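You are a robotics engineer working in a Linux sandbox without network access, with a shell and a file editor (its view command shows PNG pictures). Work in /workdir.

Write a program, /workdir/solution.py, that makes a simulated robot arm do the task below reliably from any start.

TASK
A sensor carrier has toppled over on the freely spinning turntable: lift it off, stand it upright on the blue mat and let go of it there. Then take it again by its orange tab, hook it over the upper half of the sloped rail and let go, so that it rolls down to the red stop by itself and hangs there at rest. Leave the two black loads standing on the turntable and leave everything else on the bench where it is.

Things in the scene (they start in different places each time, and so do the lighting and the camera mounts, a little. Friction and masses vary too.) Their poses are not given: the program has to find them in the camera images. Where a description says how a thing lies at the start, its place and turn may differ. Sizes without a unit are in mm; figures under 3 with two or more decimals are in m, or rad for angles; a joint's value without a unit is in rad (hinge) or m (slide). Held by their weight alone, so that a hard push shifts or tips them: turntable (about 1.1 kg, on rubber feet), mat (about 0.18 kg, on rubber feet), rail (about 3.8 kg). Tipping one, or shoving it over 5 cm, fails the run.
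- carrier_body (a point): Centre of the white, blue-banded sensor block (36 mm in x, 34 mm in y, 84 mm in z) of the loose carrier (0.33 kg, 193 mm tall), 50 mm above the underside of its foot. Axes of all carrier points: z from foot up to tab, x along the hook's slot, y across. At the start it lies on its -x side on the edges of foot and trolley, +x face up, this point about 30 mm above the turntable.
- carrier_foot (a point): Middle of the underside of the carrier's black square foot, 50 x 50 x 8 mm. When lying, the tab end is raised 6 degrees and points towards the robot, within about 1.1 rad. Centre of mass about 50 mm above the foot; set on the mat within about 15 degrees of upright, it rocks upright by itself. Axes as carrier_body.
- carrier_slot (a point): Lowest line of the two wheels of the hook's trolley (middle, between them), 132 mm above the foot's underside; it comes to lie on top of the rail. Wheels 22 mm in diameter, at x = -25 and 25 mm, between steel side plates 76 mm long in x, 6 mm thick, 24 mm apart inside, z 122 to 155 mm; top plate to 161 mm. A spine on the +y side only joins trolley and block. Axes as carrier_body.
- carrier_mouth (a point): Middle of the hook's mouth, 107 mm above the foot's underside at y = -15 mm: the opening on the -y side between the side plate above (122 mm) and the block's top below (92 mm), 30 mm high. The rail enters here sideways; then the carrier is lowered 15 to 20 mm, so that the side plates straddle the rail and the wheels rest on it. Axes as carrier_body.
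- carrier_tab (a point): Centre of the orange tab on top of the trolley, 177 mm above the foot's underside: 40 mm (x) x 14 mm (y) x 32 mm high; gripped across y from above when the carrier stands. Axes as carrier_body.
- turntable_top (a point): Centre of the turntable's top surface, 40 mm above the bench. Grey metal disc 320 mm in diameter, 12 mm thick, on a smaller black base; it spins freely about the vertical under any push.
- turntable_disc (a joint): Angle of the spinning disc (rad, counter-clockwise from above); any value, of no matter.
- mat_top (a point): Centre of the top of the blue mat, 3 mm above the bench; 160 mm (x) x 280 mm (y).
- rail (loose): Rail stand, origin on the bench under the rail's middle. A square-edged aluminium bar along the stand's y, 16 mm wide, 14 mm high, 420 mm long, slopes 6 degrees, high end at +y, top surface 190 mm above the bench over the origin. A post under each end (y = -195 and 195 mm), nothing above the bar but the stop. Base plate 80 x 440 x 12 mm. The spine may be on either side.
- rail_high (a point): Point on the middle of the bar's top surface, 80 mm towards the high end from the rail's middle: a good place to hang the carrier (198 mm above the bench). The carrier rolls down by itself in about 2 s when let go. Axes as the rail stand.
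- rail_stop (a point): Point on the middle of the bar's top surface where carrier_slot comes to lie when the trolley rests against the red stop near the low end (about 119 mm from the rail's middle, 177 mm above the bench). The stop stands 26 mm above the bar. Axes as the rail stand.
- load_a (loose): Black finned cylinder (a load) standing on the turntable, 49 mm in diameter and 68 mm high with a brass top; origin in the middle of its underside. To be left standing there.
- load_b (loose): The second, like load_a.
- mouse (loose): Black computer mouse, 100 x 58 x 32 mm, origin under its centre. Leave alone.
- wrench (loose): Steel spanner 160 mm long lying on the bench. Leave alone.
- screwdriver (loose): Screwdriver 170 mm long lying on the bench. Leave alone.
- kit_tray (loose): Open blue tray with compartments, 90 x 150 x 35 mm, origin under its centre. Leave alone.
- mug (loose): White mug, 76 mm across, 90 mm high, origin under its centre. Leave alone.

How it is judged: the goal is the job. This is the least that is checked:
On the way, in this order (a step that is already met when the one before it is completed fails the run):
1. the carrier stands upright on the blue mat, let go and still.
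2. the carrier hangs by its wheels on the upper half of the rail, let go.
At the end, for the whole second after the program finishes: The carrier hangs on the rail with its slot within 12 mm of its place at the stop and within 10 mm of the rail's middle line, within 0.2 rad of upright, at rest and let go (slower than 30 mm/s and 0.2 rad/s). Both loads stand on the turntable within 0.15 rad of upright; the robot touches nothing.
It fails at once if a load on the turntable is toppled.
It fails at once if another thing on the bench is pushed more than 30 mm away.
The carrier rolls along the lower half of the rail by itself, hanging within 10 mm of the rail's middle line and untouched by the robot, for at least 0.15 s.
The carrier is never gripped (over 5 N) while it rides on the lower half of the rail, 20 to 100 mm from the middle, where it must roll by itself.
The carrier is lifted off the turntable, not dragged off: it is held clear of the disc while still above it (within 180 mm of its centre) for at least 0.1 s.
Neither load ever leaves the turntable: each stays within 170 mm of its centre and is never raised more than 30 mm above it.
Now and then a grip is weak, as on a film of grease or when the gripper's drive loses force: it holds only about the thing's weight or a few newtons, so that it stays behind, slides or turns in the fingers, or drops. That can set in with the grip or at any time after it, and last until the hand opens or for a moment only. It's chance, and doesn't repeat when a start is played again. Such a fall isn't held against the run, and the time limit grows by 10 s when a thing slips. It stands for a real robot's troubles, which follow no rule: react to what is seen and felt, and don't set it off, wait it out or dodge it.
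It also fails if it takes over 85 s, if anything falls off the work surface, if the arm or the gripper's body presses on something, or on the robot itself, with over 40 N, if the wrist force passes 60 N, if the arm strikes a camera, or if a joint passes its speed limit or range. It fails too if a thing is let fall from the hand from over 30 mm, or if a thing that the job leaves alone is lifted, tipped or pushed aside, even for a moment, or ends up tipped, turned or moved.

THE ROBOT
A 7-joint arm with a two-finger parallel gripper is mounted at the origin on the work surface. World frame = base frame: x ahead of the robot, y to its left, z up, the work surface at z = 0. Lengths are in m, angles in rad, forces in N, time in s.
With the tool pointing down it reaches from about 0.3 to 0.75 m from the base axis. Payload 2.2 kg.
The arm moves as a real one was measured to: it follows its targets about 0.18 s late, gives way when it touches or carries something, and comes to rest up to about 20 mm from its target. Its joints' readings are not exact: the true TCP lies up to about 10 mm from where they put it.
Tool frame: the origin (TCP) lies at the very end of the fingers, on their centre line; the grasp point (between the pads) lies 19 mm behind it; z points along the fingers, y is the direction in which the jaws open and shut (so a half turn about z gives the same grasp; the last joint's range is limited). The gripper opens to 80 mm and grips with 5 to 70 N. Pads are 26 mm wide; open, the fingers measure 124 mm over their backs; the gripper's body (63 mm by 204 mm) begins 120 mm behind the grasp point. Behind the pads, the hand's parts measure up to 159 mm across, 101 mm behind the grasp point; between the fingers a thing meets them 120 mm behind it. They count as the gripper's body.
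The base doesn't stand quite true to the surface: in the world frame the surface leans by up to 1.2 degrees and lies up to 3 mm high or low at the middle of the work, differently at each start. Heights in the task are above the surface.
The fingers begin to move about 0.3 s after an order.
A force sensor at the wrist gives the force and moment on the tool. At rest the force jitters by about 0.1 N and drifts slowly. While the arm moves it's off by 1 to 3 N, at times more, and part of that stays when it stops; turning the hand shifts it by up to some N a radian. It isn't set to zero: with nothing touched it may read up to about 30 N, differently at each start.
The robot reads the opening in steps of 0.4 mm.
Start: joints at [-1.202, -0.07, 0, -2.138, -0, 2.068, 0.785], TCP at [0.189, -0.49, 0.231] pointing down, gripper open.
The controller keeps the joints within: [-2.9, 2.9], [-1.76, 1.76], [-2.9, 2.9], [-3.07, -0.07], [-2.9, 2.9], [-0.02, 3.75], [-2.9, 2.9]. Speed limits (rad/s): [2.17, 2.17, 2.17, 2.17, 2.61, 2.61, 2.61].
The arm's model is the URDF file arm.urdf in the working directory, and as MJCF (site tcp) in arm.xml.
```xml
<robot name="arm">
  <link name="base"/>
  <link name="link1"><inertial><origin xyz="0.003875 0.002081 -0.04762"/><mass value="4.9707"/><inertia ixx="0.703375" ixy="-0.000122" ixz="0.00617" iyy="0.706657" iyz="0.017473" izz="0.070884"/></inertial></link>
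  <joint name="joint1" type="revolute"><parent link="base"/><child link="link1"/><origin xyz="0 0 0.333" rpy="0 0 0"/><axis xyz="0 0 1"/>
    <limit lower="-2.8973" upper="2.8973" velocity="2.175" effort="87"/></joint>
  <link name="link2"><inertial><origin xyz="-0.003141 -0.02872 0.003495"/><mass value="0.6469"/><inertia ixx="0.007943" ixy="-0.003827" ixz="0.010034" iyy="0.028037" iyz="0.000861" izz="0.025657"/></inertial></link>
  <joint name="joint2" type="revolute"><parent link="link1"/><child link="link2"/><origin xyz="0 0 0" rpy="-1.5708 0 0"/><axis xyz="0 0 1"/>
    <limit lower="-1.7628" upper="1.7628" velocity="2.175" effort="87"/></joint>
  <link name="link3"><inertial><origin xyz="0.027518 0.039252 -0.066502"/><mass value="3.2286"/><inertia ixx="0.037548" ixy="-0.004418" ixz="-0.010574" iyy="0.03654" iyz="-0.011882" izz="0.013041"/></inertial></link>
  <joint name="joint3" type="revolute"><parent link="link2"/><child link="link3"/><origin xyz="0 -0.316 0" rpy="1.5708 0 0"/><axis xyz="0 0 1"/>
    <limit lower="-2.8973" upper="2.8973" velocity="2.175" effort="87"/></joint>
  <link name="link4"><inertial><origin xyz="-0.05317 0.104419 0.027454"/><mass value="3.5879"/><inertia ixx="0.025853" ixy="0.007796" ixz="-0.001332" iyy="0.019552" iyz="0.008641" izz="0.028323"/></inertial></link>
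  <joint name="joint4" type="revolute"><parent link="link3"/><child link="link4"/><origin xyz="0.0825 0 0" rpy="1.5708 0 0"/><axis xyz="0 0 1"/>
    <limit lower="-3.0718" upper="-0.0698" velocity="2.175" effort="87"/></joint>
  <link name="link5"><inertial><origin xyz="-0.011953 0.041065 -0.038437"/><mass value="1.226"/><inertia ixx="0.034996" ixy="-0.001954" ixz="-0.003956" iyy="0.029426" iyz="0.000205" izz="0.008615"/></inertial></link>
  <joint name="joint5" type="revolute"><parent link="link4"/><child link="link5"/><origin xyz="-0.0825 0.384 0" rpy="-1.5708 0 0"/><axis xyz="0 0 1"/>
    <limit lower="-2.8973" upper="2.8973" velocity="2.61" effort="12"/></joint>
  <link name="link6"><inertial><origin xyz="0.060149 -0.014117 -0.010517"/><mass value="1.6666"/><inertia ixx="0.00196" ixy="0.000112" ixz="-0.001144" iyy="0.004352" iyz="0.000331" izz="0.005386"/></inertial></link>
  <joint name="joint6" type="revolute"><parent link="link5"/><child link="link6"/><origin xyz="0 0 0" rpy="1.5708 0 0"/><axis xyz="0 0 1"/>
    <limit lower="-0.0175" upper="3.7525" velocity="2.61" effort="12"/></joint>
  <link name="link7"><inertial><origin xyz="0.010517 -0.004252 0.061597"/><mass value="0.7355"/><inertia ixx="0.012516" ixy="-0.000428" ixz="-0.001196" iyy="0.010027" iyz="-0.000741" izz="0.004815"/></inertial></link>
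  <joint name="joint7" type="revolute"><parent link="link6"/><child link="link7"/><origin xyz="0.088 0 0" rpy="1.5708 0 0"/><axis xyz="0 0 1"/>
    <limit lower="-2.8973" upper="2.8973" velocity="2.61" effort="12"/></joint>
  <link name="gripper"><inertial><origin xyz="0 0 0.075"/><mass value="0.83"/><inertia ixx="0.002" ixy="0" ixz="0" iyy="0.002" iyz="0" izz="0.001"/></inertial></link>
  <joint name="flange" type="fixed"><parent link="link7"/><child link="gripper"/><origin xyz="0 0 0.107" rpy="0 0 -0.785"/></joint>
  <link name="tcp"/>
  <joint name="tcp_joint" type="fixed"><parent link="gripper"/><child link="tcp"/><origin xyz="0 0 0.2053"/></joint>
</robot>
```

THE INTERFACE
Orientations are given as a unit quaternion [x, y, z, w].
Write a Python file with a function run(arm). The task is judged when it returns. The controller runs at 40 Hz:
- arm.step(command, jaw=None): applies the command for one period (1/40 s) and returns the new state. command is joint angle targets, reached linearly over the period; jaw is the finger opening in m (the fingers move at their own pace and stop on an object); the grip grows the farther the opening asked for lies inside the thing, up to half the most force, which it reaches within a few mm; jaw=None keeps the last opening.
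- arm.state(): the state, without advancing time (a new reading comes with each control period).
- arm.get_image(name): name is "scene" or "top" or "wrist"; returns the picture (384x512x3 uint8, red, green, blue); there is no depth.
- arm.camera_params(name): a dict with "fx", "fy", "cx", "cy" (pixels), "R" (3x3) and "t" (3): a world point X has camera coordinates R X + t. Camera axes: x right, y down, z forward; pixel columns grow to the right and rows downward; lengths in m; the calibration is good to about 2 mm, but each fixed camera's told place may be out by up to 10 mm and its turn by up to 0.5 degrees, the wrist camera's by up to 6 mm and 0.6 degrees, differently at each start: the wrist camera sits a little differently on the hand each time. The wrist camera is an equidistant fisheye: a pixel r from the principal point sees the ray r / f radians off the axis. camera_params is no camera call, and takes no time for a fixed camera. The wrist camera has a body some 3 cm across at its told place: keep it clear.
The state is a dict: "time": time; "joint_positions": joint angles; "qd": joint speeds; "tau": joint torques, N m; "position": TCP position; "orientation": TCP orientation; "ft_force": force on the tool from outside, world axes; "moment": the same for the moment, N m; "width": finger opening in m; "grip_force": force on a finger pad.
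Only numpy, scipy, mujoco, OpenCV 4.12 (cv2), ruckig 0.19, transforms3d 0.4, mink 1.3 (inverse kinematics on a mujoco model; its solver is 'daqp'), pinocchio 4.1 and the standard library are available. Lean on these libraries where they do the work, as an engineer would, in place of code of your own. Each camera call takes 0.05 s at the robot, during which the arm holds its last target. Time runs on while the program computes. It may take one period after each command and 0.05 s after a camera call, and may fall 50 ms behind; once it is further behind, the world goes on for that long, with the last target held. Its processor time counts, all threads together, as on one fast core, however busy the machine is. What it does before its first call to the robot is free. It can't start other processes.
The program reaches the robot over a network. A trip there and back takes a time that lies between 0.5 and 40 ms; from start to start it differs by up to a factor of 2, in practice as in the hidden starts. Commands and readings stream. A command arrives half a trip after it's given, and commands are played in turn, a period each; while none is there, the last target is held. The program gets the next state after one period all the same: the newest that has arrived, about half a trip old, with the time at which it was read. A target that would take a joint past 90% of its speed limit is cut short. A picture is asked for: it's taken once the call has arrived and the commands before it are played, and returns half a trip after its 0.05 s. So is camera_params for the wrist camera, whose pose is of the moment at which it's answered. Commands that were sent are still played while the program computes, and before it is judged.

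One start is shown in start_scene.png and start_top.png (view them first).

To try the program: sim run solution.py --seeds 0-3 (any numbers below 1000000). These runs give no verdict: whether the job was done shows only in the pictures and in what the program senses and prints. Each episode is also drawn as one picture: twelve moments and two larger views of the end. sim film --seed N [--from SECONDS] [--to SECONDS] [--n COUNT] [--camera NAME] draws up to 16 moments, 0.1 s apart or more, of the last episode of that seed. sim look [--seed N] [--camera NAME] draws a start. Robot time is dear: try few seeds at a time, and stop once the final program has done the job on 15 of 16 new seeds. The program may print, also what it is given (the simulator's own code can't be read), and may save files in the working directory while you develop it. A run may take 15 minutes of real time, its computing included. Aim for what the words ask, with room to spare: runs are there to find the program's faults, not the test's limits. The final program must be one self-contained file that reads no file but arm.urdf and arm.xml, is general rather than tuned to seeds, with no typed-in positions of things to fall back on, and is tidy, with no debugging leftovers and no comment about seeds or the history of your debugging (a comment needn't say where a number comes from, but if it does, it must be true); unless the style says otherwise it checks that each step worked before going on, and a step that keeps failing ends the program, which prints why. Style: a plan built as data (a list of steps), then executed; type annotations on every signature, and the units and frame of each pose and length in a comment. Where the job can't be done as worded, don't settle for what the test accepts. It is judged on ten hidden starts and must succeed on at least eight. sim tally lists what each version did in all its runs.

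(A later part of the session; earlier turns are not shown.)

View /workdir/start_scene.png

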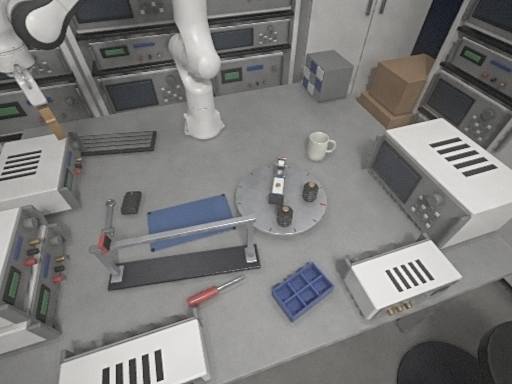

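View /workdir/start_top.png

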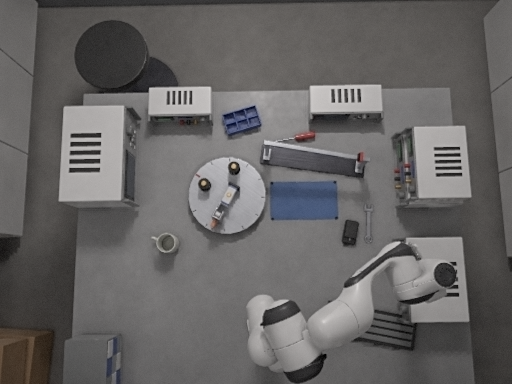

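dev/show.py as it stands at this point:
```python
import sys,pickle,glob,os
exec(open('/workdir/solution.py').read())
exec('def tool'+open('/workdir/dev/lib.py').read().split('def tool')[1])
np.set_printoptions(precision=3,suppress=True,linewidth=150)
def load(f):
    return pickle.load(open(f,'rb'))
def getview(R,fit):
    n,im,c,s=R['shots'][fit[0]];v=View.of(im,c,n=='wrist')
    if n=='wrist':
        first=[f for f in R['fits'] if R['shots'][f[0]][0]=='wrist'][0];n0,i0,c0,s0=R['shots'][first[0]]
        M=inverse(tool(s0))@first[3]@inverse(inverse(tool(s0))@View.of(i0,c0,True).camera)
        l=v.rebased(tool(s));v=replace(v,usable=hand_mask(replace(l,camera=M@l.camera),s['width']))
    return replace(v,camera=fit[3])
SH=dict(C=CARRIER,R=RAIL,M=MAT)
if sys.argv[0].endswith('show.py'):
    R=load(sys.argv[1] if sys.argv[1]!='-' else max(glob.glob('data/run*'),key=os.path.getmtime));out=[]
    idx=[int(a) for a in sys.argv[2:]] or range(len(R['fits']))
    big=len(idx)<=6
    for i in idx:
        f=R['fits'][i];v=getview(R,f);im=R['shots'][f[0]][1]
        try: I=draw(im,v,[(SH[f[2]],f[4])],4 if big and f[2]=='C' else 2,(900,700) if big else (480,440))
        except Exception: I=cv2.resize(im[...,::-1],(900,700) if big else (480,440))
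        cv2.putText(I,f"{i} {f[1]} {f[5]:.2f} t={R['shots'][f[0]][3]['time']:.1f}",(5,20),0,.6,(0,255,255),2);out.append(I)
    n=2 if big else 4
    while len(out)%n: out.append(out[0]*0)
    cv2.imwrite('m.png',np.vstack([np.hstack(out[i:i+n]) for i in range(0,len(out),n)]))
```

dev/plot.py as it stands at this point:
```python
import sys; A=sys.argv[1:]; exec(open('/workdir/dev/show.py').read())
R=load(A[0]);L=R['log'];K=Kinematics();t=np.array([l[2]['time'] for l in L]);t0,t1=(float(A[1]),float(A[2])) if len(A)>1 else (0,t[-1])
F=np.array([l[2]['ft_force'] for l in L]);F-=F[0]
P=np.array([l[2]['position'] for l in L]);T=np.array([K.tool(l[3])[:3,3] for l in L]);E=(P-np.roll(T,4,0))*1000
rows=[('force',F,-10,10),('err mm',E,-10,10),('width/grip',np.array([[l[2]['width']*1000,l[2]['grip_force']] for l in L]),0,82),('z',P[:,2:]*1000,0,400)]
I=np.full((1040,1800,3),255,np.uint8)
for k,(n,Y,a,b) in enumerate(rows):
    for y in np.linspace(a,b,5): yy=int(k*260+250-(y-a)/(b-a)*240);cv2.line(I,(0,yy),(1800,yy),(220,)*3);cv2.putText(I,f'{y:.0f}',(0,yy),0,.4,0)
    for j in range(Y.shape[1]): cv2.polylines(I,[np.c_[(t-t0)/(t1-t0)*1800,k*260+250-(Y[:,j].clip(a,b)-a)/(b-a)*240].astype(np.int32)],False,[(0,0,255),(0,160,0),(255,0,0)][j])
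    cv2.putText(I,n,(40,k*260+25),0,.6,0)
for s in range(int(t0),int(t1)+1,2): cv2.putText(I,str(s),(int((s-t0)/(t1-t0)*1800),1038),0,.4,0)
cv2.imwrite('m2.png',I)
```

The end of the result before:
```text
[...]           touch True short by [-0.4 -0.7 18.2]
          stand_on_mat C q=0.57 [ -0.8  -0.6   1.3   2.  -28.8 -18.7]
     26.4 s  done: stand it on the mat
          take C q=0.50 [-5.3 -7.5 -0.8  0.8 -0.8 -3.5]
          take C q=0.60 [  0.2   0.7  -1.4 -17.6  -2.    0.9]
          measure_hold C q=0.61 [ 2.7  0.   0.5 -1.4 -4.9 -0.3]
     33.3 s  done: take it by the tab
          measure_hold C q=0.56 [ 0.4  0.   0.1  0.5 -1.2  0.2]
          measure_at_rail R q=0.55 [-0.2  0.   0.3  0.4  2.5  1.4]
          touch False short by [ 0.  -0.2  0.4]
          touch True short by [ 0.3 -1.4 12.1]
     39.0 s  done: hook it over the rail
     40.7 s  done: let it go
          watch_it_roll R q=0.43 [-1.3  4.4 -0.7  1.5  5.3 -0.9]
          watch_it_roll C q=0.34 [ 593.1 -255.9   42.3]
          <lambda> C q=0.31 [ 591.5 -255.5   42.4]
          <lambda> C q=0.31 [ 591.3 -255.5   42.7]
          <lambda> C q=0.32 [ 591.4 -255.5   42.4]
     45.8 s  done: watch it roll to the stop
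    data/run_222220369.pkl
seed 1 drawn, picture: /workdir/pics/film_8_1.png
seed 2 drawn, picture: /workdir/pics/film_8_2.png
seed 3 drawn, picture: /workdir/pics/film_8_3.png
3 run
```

```bash
cd /workdir; cat > dev/ls.py <<'E'
import sys; exec(open('/workdir/dev/show.py').read())
R=load(sys.argv[1])
for i,f in enumerate(R['fits']):
    e=f[4][:3,3]*1000
    print(i,f[1],f[2],'t=%.1f q=%.2f'%(R['shots'][f[0]][3]['time'],f[5]),e.round(1),f[4][:3,0].round(2),f[4][:3,2].round(3))
E
python dev/ls.py data/run_222274621.pkl;  python dev/plot.py data/run_222274621.pkl 22 78
```

View /workdir/m2.png

```text
0 survey M t=0.1 q=0.85 [ 394.8 -141.1   -0.5] [-1. -0.  0.] [ 0.001 -0.001  1.   ]
1 survey R t=0.1 q=0.46 [ 578.3 -184.4    1.2] [ 0.97  0.23 -0.02] [0.016 0.002 1.   ]
2 survey M t=3.4 q=0.85 [ 401.8 -179.5    6.1] [-1.    0.01  0.  ] [0.003 0.003 1.   ]
3 survey R t=3.4 q=0.36 [ 586.1 -223.3    9. ] [ 0.97  0.22 -0.02] [0.022 0.002 1.   ]
4 find C t=5.3 q=0.55 [598.2 130.1  66.7] [0.1  0.03 0.99] [-0.993 -0.06   0.097]
5 find C t=5.3 q=0.10 [ 605.3 -316.    56.1] [-0.22  0.97  0.11] [ 0.049 -0.098  0.994]
6 take C t=9.3 q=0.56 [590.8 140.4  63.1] [0.1  0.04 0.99] [-0.992 -0.078  0.103]
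7 take C t=10.5 q=0.52 [590.5 139.5  62.5] [0.1  0.03 0.99] [-0.992 -0.071  0.104]
8 measure_hold C t=14.3 q=0.54 [35.2 -0.1 13.3] [ 0.64  0.   -0.77] [-0.766  0.001 -0.642]
9 measure_hold C t=14.3 q=0.53 [35.1 -0.1 13.1] [ 0.65  0.   -0.76] [-0.763  0.    -0.646]
10 measure_hold C t=20.3 q=0.57 [35.4 -0.2 13.5] [ 0.64  0.   -0.77] [-0.767  0.001 -0.641]
11 measure_hold C t=20.3 q=0.56 [35.5 -0.2 13.5] [ 0.63  0.   -0.77] [-0.773  0.001 -0.634]
12 stand_on_mat C t=23.6 q=0.53 [ 386.2 -180.7    6.9] [ 0.01  1.   -0.  ] [0.008 0.001 1.   ]
13 take C t=26.6 q=0.51 [ 380.  -191.1    4.9] [ 0.02  1.   -0.02] [0.007 0.023 1.   ]
14 take C t=27.6 q=0.43 [ 380.4 -190.4    3.1] [ 0.02  1.   -0.02] [0.007 0.023 1.   ]
15 measure_hold C t=30.7 q=0.32 [  0.5  -0.2 168.3] [ 1. -0. -0.] [-0.001  0.    -1.   ]
16 measure_hold C t=30.7 q=0.32 [  0.4  -0.1 169.1] [ 1. -0. -0.] [-0.  0. -1.]
17 measure_hold C t=30.7 q=0.37 [  1.3  -0.  163.3] [ 1.   -0.    0.02] [ 0.017  0.    -1.   ]
18 locate C t=34.2 q=0.68 [ 378.5 -192.5    4.8] [ 0.03  1.   -0.03] [0.023 0.032 0.999]
19 take C t=35.5 q=0.53 [ 377.9 -192.5    2. ] [ 0.03  1.   -0.02] [0.024 0.023 0.999]
20 take C t=36.5 q=0.44 [ 378.  -192.     1.8] [ 0.03  1.   -0.03] [0.026 0.028 0.999]
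21 locate C t=41.1 q=0.69 [ 378.1 -193.2    2.2] [ 0.03  1.   -0.02] [0.022 0.024 0.999]
22 take C t=42.7 q=0.51 [ 379.9 -193.2    2.1] [ 0.02  1.   -0.03] [0.014 0.027 1.   ]
23 take C t=43.7 q=0.43 [ 380.  -191.3    1.7] [ 0.02  1.   -0.02] [0.015 0.024 1.   ]
24 measure_hold C t=46.5 q=0.30 [  0.7  -0.2 168.1] [ 1. -0. -0.] [-0.     0.001 -1.   ]
25 measure_hold C t=46.5 q=0.30 [  0.6  -0.2 168.4] [ 1. -0.  0.] [ 0.     0.001 -1.   ]
26 measure_hold C t=46.5 q=0.35 [  1.   -0.2 168. ] [ 1.   -0.    0.02] [ 0.017  0.001 -1.   ]
27 measure_hold C t=48.5 q=0.33 [ -5.   -0.3 167.8] [ 1.   -0.    0.03] [ 0.034  0.001 -0.999]
28 measure_hold C t=48.5 q=0.54 [ -9.6  -0.3 167.4] [ 1.   -0.    0.06] [ 0.062  0.001 -0.998]
29 measure_at_rail R t=48.5 q=0.48 [ 586.6 -225.7    9. ] [ 0.97  0.23 -0.02] [0.022 0.004 1.   ]
30 measure_hold C t=52.0 q=0.32 [-11.3  -0.4 167.2] [ 1.   -0.    0.07] [ 0.065  0.001 -0.998]
31 measure_hold C t=52.0 q=0.60 [-16.1  -0.4 169.3] [ 1.   -0.    0.09] [ 0.091  0.001 -0.996]
32 measure_at_rail R t=52.0 q=0.50 [ 586.3 -226.6    9. ] [ 0.97  0.22 -0.02] [0.022 0.004 1.   ]
33 measure_hold C t=55.6 q=0.59 [-17.2  -0.4 169.3] [ 1.   -0.    0.09] [ 0.094  0.001 -0.996]
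34 measure_hold C t=55.6 q=0.59 [-20.4  -0.4 170. ] [ 0.99 -0.    0.11] [ 0.113  0.001 -0.994]
35 measure_at_rail R t=55.6 q=0.49 [ 585.6 -227.3    9.1] [ 0.97  0.22 -0.02] [0.023 0.005 1.   ]
36 locate C t=63.8 q=0.48 [ 380.7 -215.1    5.2] [ 0.02  0.99 -0.12] [0.01  0.116 0.993]
37 find_facing C t=66.0 q=0.30 [ 388.8 -211.7    3.7] [ 0.    0.99 -0.11] [0.008 0.11  0.994]
38 take C t=67.8 q=0.38 [ 382.  -210.2    3.5] [-0.01 -1.    0.1 ] [0.009 0.099 0.995]
39 take C t=68.8 q=0.36 [ 382.2 -208.4    3. ] [-0.01 -1.    0.09] [0.009 0.092 0.996]
40 measure_hold C t=71.9 q=0.29 [  0.7  -0.2 167.7] [-1.    0.    0.01] [-0.007  0.001 -1.   ]
41 measure_hold C t=71.9 q=0.28 [  0.7  -0.1 168. ] [-1.    0.   -0.01] [ 0.009  0.001 -1.   ]
42 measure_hold C t=71.9 q=0.31 [  1.5  -0.  168. ] [-1.   -0.   -0.01] [ 0.005  0.    -1.   ]
43 measure_hold C t=75.2 q=0.23 [  1.2  -0.3 167.7] [-1.    0.    0.01] [-0.009  0.001 -1.   ]
44 measure_hold C t=75.2 q=0.26 [  1.4  -0.4 166.4] [-1.    0.    0.02] [-0.019  0.002 -1.   ]
45 measure_hold C t=75.2 q=0.25 [  1.8  -0.1 167.2] [-1.    0.   -0.01] [ 0.01   0.001 -1.   ]
46 measure_at_rail R t=75.2 q=0.35 [ 588.3 -226.8    9.2] [ 0.97  0.23 -0.02] [0.022 0.005 1.   ]
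```

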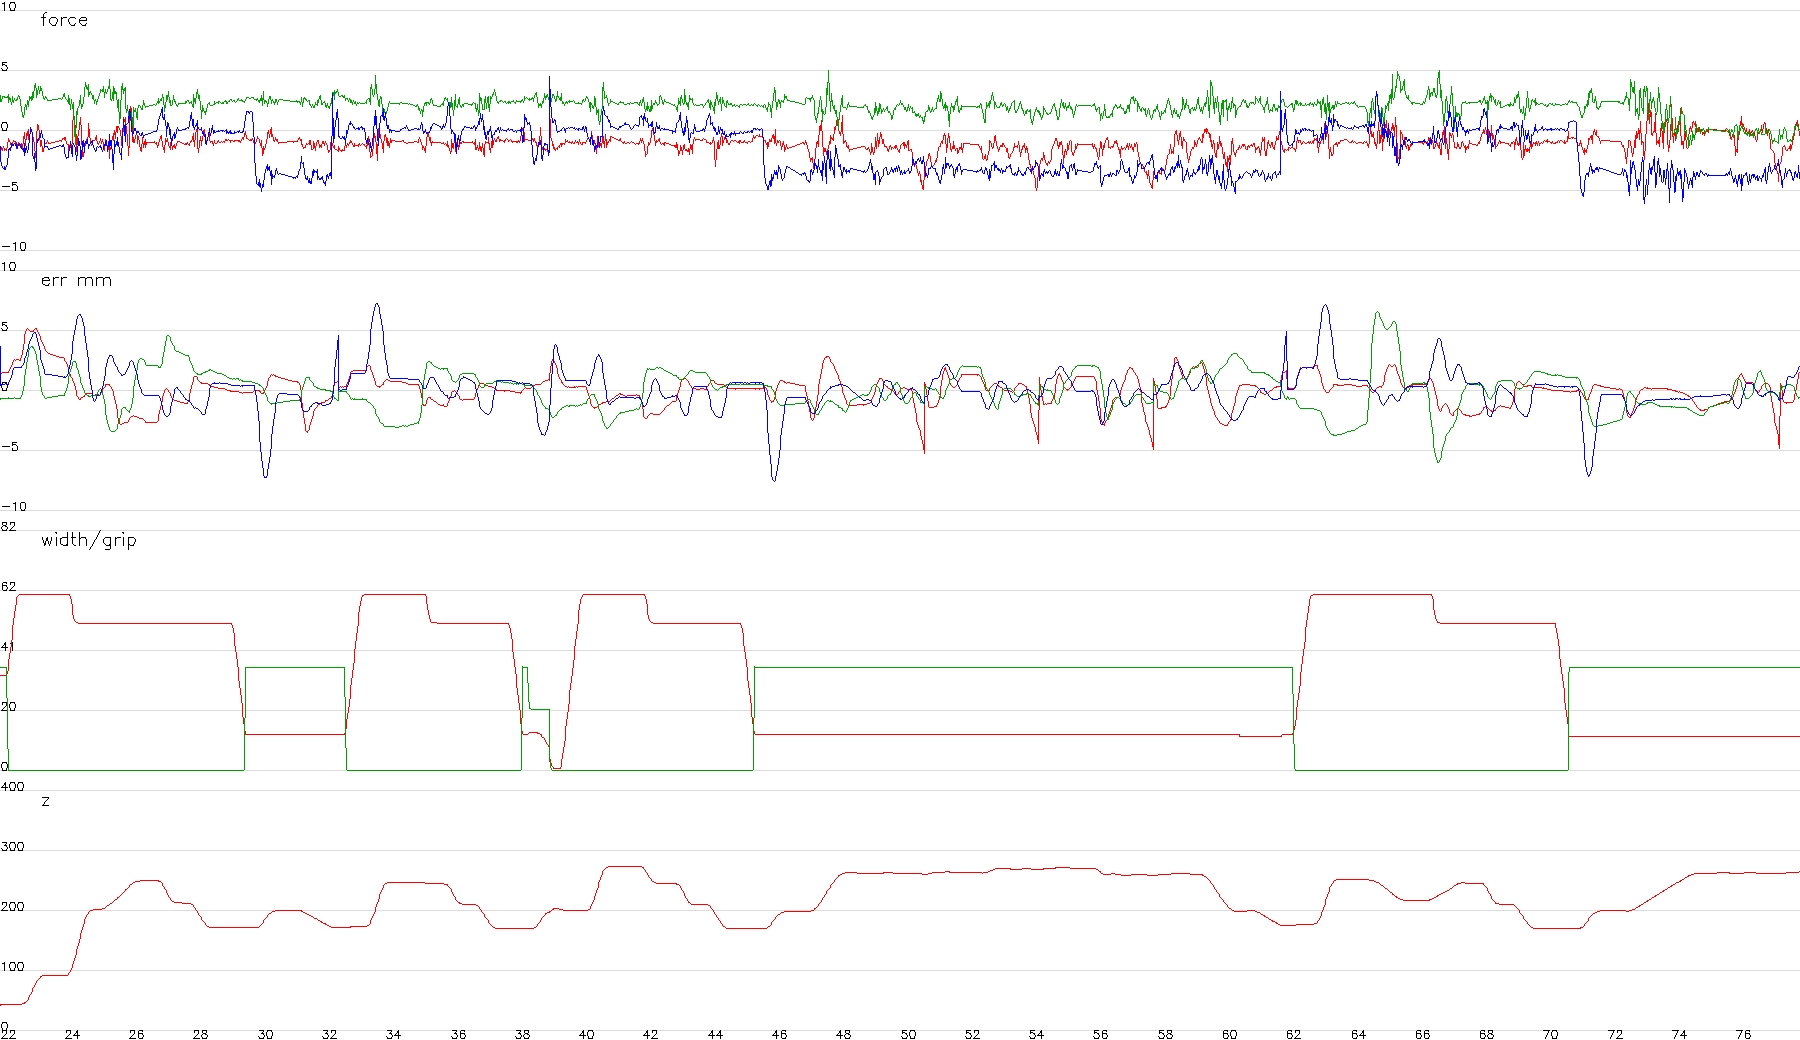

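```bash
cd /workdir; python dev/show.py data/run_222274621.pkl 3 15 28 29 37 14; sim film --seed 1 --from 48 --to 58.5 --n 8 --camera scene
```

View /workdir/m.png

```text
picture: /workdir/pics/part_2_1.png
```

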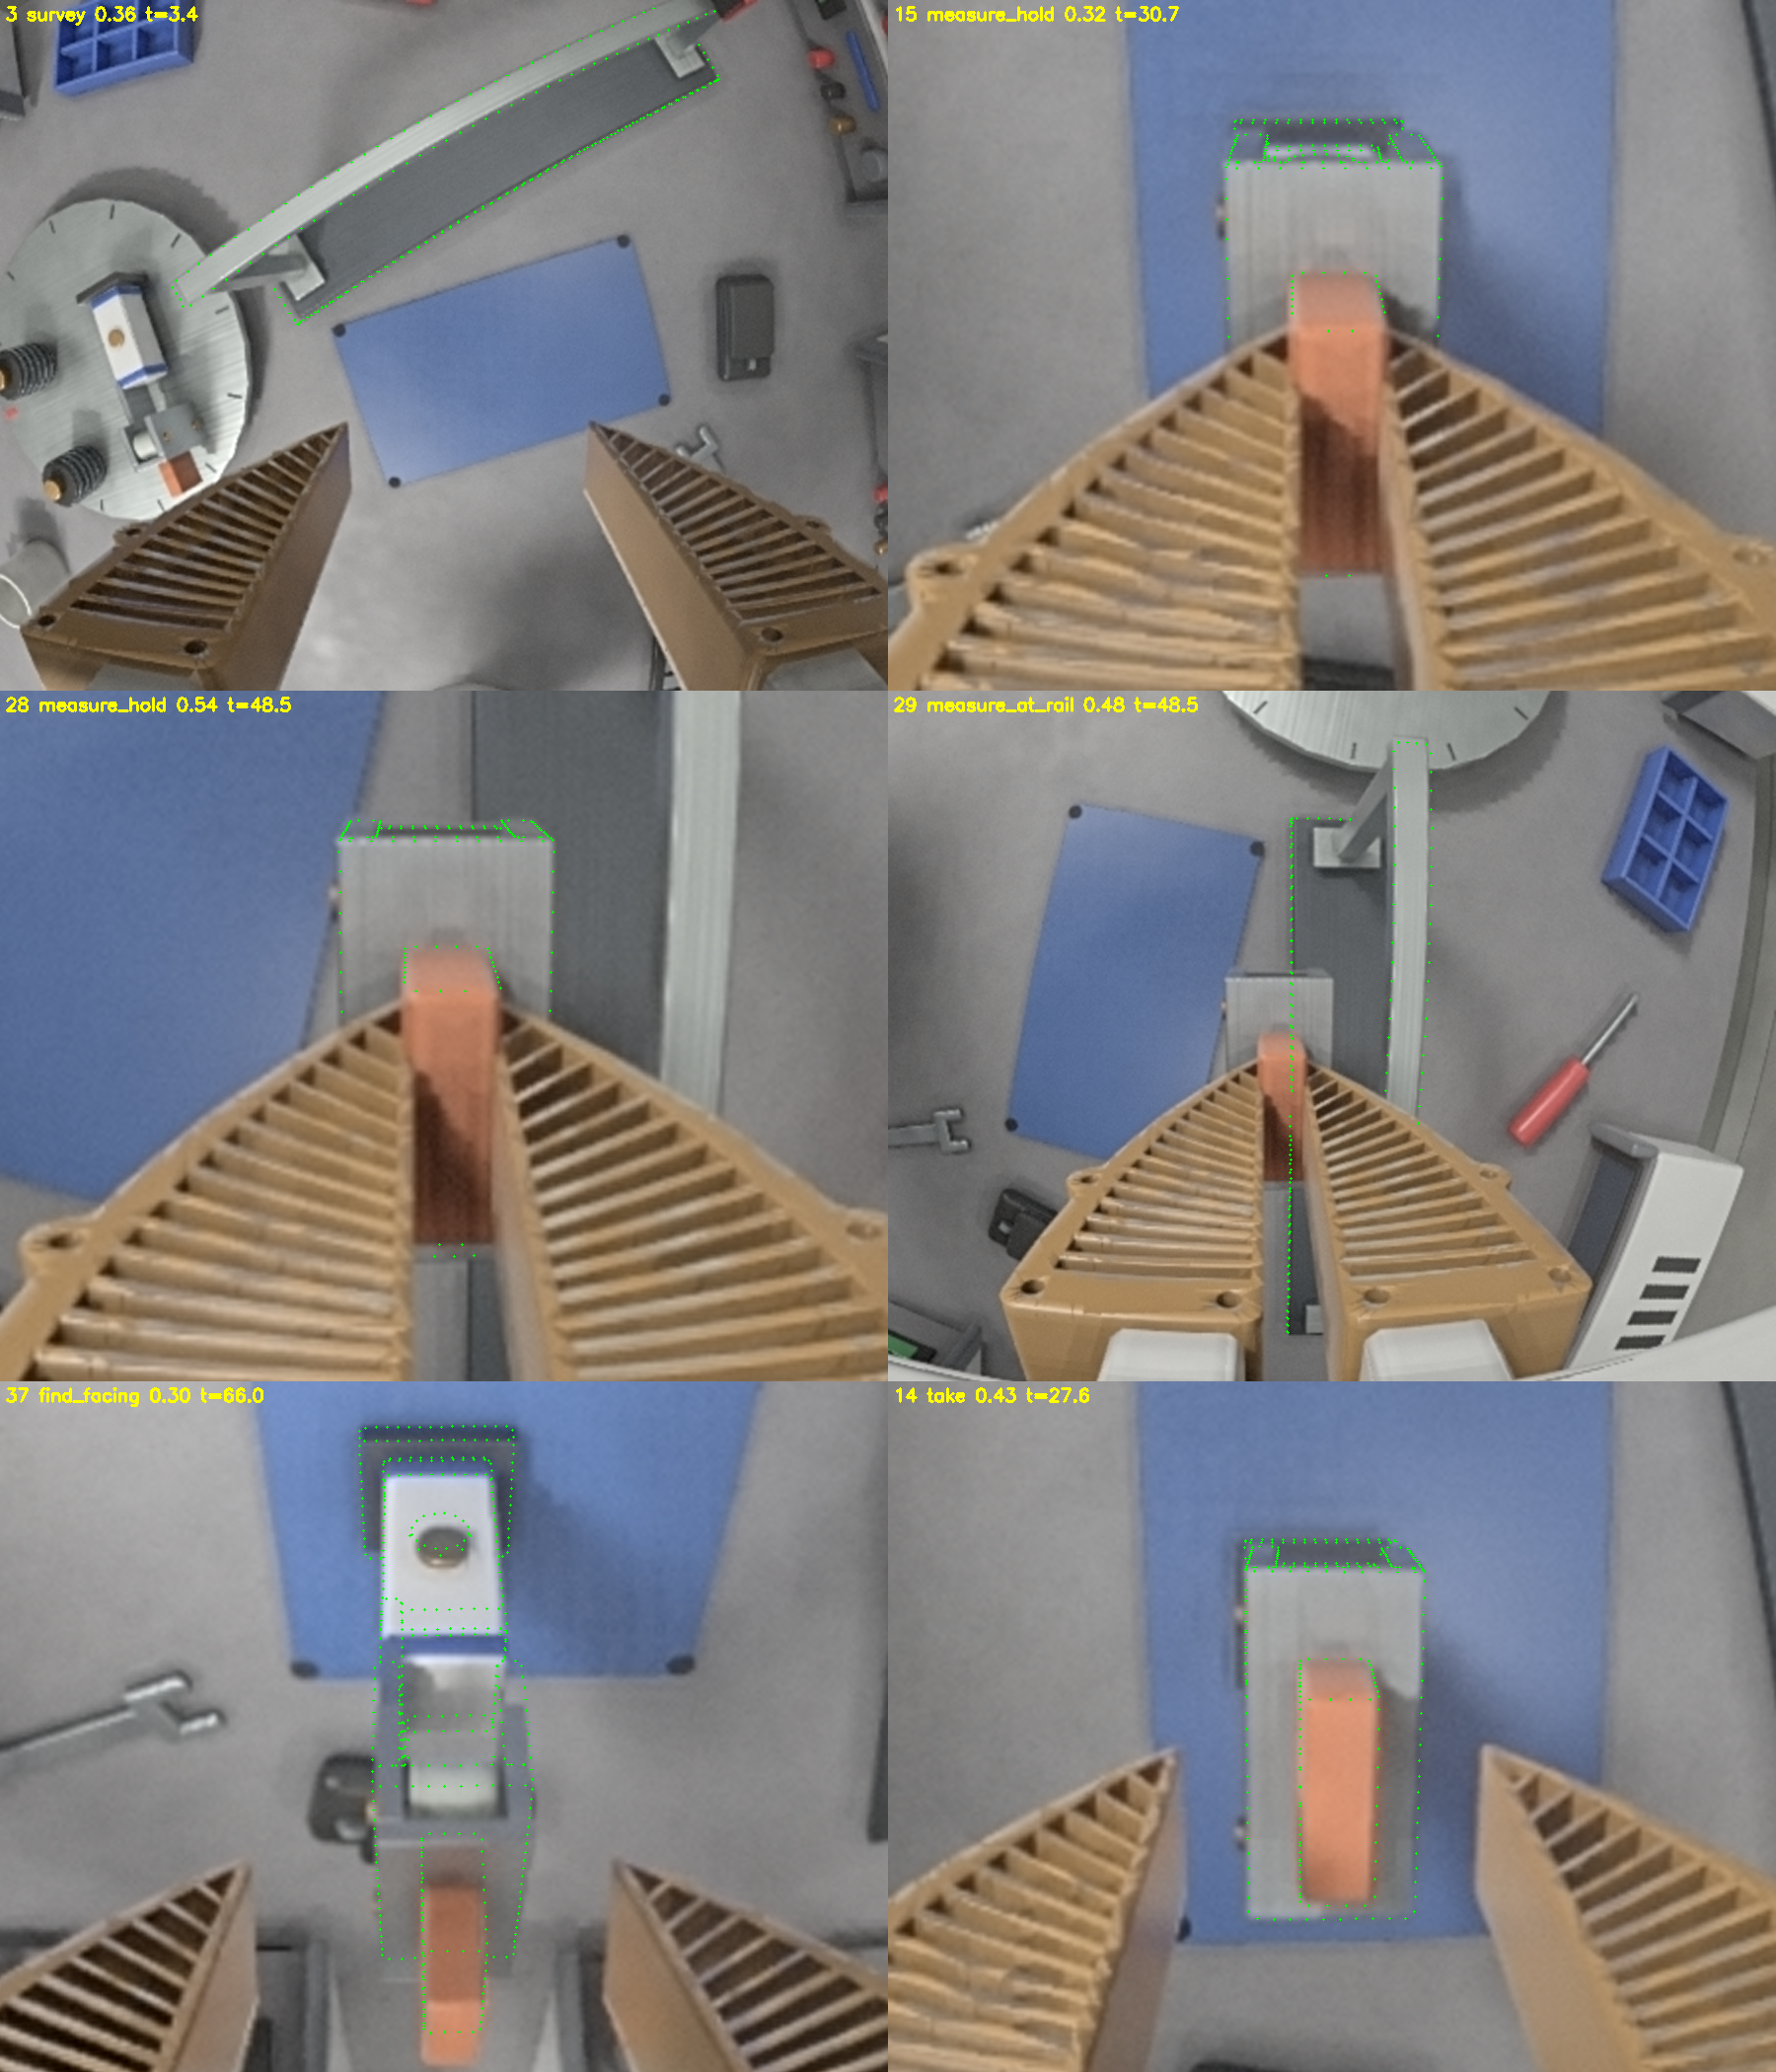

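```bash
cd /workdir; python dev/ls.py data/run_222220369.pkl | tail -7; python dev/ls.py data/run_222221648.pkl | tail -6; cat > dev/t7.py <<'E'
import sys; exec(open('/workdir/dev/show.py').read())
R=load('data/run_222220369.pkl');K=Kinematics()
for l in R['log'][::12]:
    if 6<l[2]['time']<19: print(round(l[2]['time'],1),l[3],np.linalg.svd(K.jacobian_and_inertia(l[3])[0]*np.array([1,1,1,.3,.3,.3])[:,None])[1][-1].round(3))
out=[]
for fn in ('data/run_222220369.pkl','data/run_222221648.pkl'):
    R=load(fn);f=R['fits'][-1];out.append(draw(R['shots'][f[0]][1],getview(R,f),[(CARRIER,f[4])],5,(900,800)))
cv2.imwrite('m.png',np.hstack(out))
E
python dev/t7.py
```

View /workdir/m.png

```text
18 measure_hold C t=35.2 q=0.51 [ -0.2   0.2 167.9] [ 1.   -0.    0.01] [ 0.013 -0.001 -1.   ]
19 measure_at_rail R t=35.2 q=0.55 [ 600.9 -153.6   -1.6] [ 0.99 -0.1   0.  ] [-0.002  0.003  1.   ]
20 watch_it_roll R t=42.7 q=0.43 [ 599.6 -149.2   -2.3] [ 0.99 -0.1  -0.  ] [0.003 0.001 1.   ]
21 watch_it_roll C t=42.7 q=0.34 [ 593.1 -255.9   42.3] [0.1  0.99 0.08] [-0.034 -0.078  0.996]
22 <lambda> C t=43.2 q=0.31 [ 591.5 -255.5   42.4] [0.1  0.99 0.08] [-0.026 -0.078  0.997]
23 <lambda> C t=43.6 q=0.31 [ 591.3 -255.5   42.7] [0.11 0.99 0.08] [-0.026 -0.078  0.997]
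24 <lambda> C t=44.0 q=0.32 [ 591.4 -255.5   42.4] [0.11 0.99 0.08] [-0.025 -0.078  0.997]
20 measure_at_rail R t=33.8 q=0.55 [ 620.7 -229.1   -1. ] [0.99 0.13 0.01] [-0.01  -0.001  1.   ]
21 watch_it_roll R t=41.6 q=0.44 [ 622.8 -221.8   -0.7] [0.99 0.13 0.  ] [-0.002 -0.     1.   ]
22 watch_it_roll C t=41.6 q=0.25 [ 638.5 -331.6   41.2] [-0.13  0.99  0.07] [-0.013 -0.07   0.997]
23 <lambda> C t=42.2 q=0.25 [ 638.4 -331.5   41.2] [-0.13  0.99  0.07] [-0.012 -0.07   0.997]
24 <lambda> C t=42.6 q=0.26 [ 638.4 -331.6   41.2] [-0.13  0.99  0.07] [-0.013 -0.069  0.998]
25 <lambda> C t=43.0 q=0.26 [ 638.5 -331.6   41.3] [-0.13  0.99  0.07] [-0.013 -0.07   0.997]
6.6 [ 0.439 -0.411  0.053 -2.39   0.027  2.167  0.764] 0.135
7.2 [ 0.439 -0.411  0.052 -2.391  0.028  2.168  0.762] 0.135
7.5 [ 0.439 -0.412  0.038 -2.407  0.054  2.195  0.725] 0.135
7.8 [ 0.439 -0.411  0.01  -2.438  0.11   2.249  0.648] 0.135
8.1 [ 0.44  -0.407 -0.017 -2.47   0.171  2.305  0.568] 0.136
8.4 [ 0.443 -0.401 -0.042 -2.5    0.235  2.36   0.49 ] 0.135
8.7 [ 0.447 -0.392 -0.065 -2.527  0.3    2.414  0.414] 0.128
9.0 [ 0.454 -0.38  -0.086 -2.553  0.369  2.468  0.341] 0.12
9.3 [ 0.463 -0.367 -0.104 -2.577  0.439  2.522  0.27 ] 0.111
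9.6 [ 0.475 -0.351 -0.12  -2.598  0.512  2.576  0.202] 0.102
9.9 [ 0.489 -0.334 -0.132 -2.617  0.587  2.631  0.136] 0.092
10.2 [ 0.506 -0.314 -0.142 -2.632  0.667  2.688  0.072] 0.082
10.5 [ 0.526 -0.292 -0.149 -2.644  0.752  2.746  0.007] 0.073
10.8 [ 0.548 -0.267 -0.151 -2.651  0.843  2.805 -0.059] 0.063
11.1 [ 0.57  -0.238 -0.149 -2.653  0.937  2.865 -0.122] 0.054
11.4 [ 0.59  -0.205 -0.141 -2.65   1.033  2.925 -0.183] 0.045
11.7 [ 0.606 -0.168 -0.125 -2.639  1.139  2.986 -0.25 ] 0.038
12.0 [ 0.616 -0.125 -0.1   -2.614  1.269  3.047 -0.34 ] 0.031
12.3 [ 0.619 -0.076 -0.067 -2.575  1.417  3.111 -0.448] 0.024
12.6 [ 0.62  -0.024 -0.033 -2.535  1.536  3.176 -0.53 ] 0.017
12.9 [ 0.627  0.028 -0.008 -2.507  1.575  3.246 -0.534] 0.01
13.2 [ 0.645  0.077  0.002 -2.503  1.481  3.321 -0.408] 0.002
13.5 [ 0.67   0.11  -0.006 -2.523  1.298  3.379 -0.204] 0.006
13.8 [ 0.677  0.116 -0.009 -2.53   1.249  3.391 -0.151] 0.007
14.3 [ 0.665  0.118  0.001 -2.532  1.231  3.393 -0.135] 0.008
14.6 [ 0.556  0.138  0.095 -2.552  1.068  3.412  0.01 ] 0.012
14.9 [ 0.429  0.185  0.199 -2.557  0.891  3.447  0.155] 0.019
15.2 [ 0.38   0.219  0.239 -2.549  0.824  3.469  0.204] 0.024
15.5 [ 0.375  0.224  0.243 -2.547  0.816  3.472  0.209] 0.024
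16.0 [ 0.36   0.248  0.253 -2.536  0.795  3.484  0.222] 0.027
16.3 [ 0.327  0.332  0.273 -2.489  0.743  3.52   0.251] 0.035
16.6 [ 0.32   0.366  0.277 -2.467  0.727  3.533  0.257] 0.038
16.9 [ 0.32   0.366  0.277 -2.467  0.727  3.533  0.257] 0.038
17.2 [ 0.32   0.366  0.277 -2.467  0.727  3.533  0.257] 0.038
17.5 [ 0.32   0.366  0.277 -2.467  0.727  3.533  0.257] 0.038
17.8 [ 0.34   0.344  0.26  -2.469  0.751  3.514  0.241] 0.034
18.1 [ 0.427  0.283  0.185 -2.465  0.845  3.455  0.174] 0.025
18.4 [ 0.518  0.249  0.101 -2.456  0.926  3.416  0.113] 0.018
```

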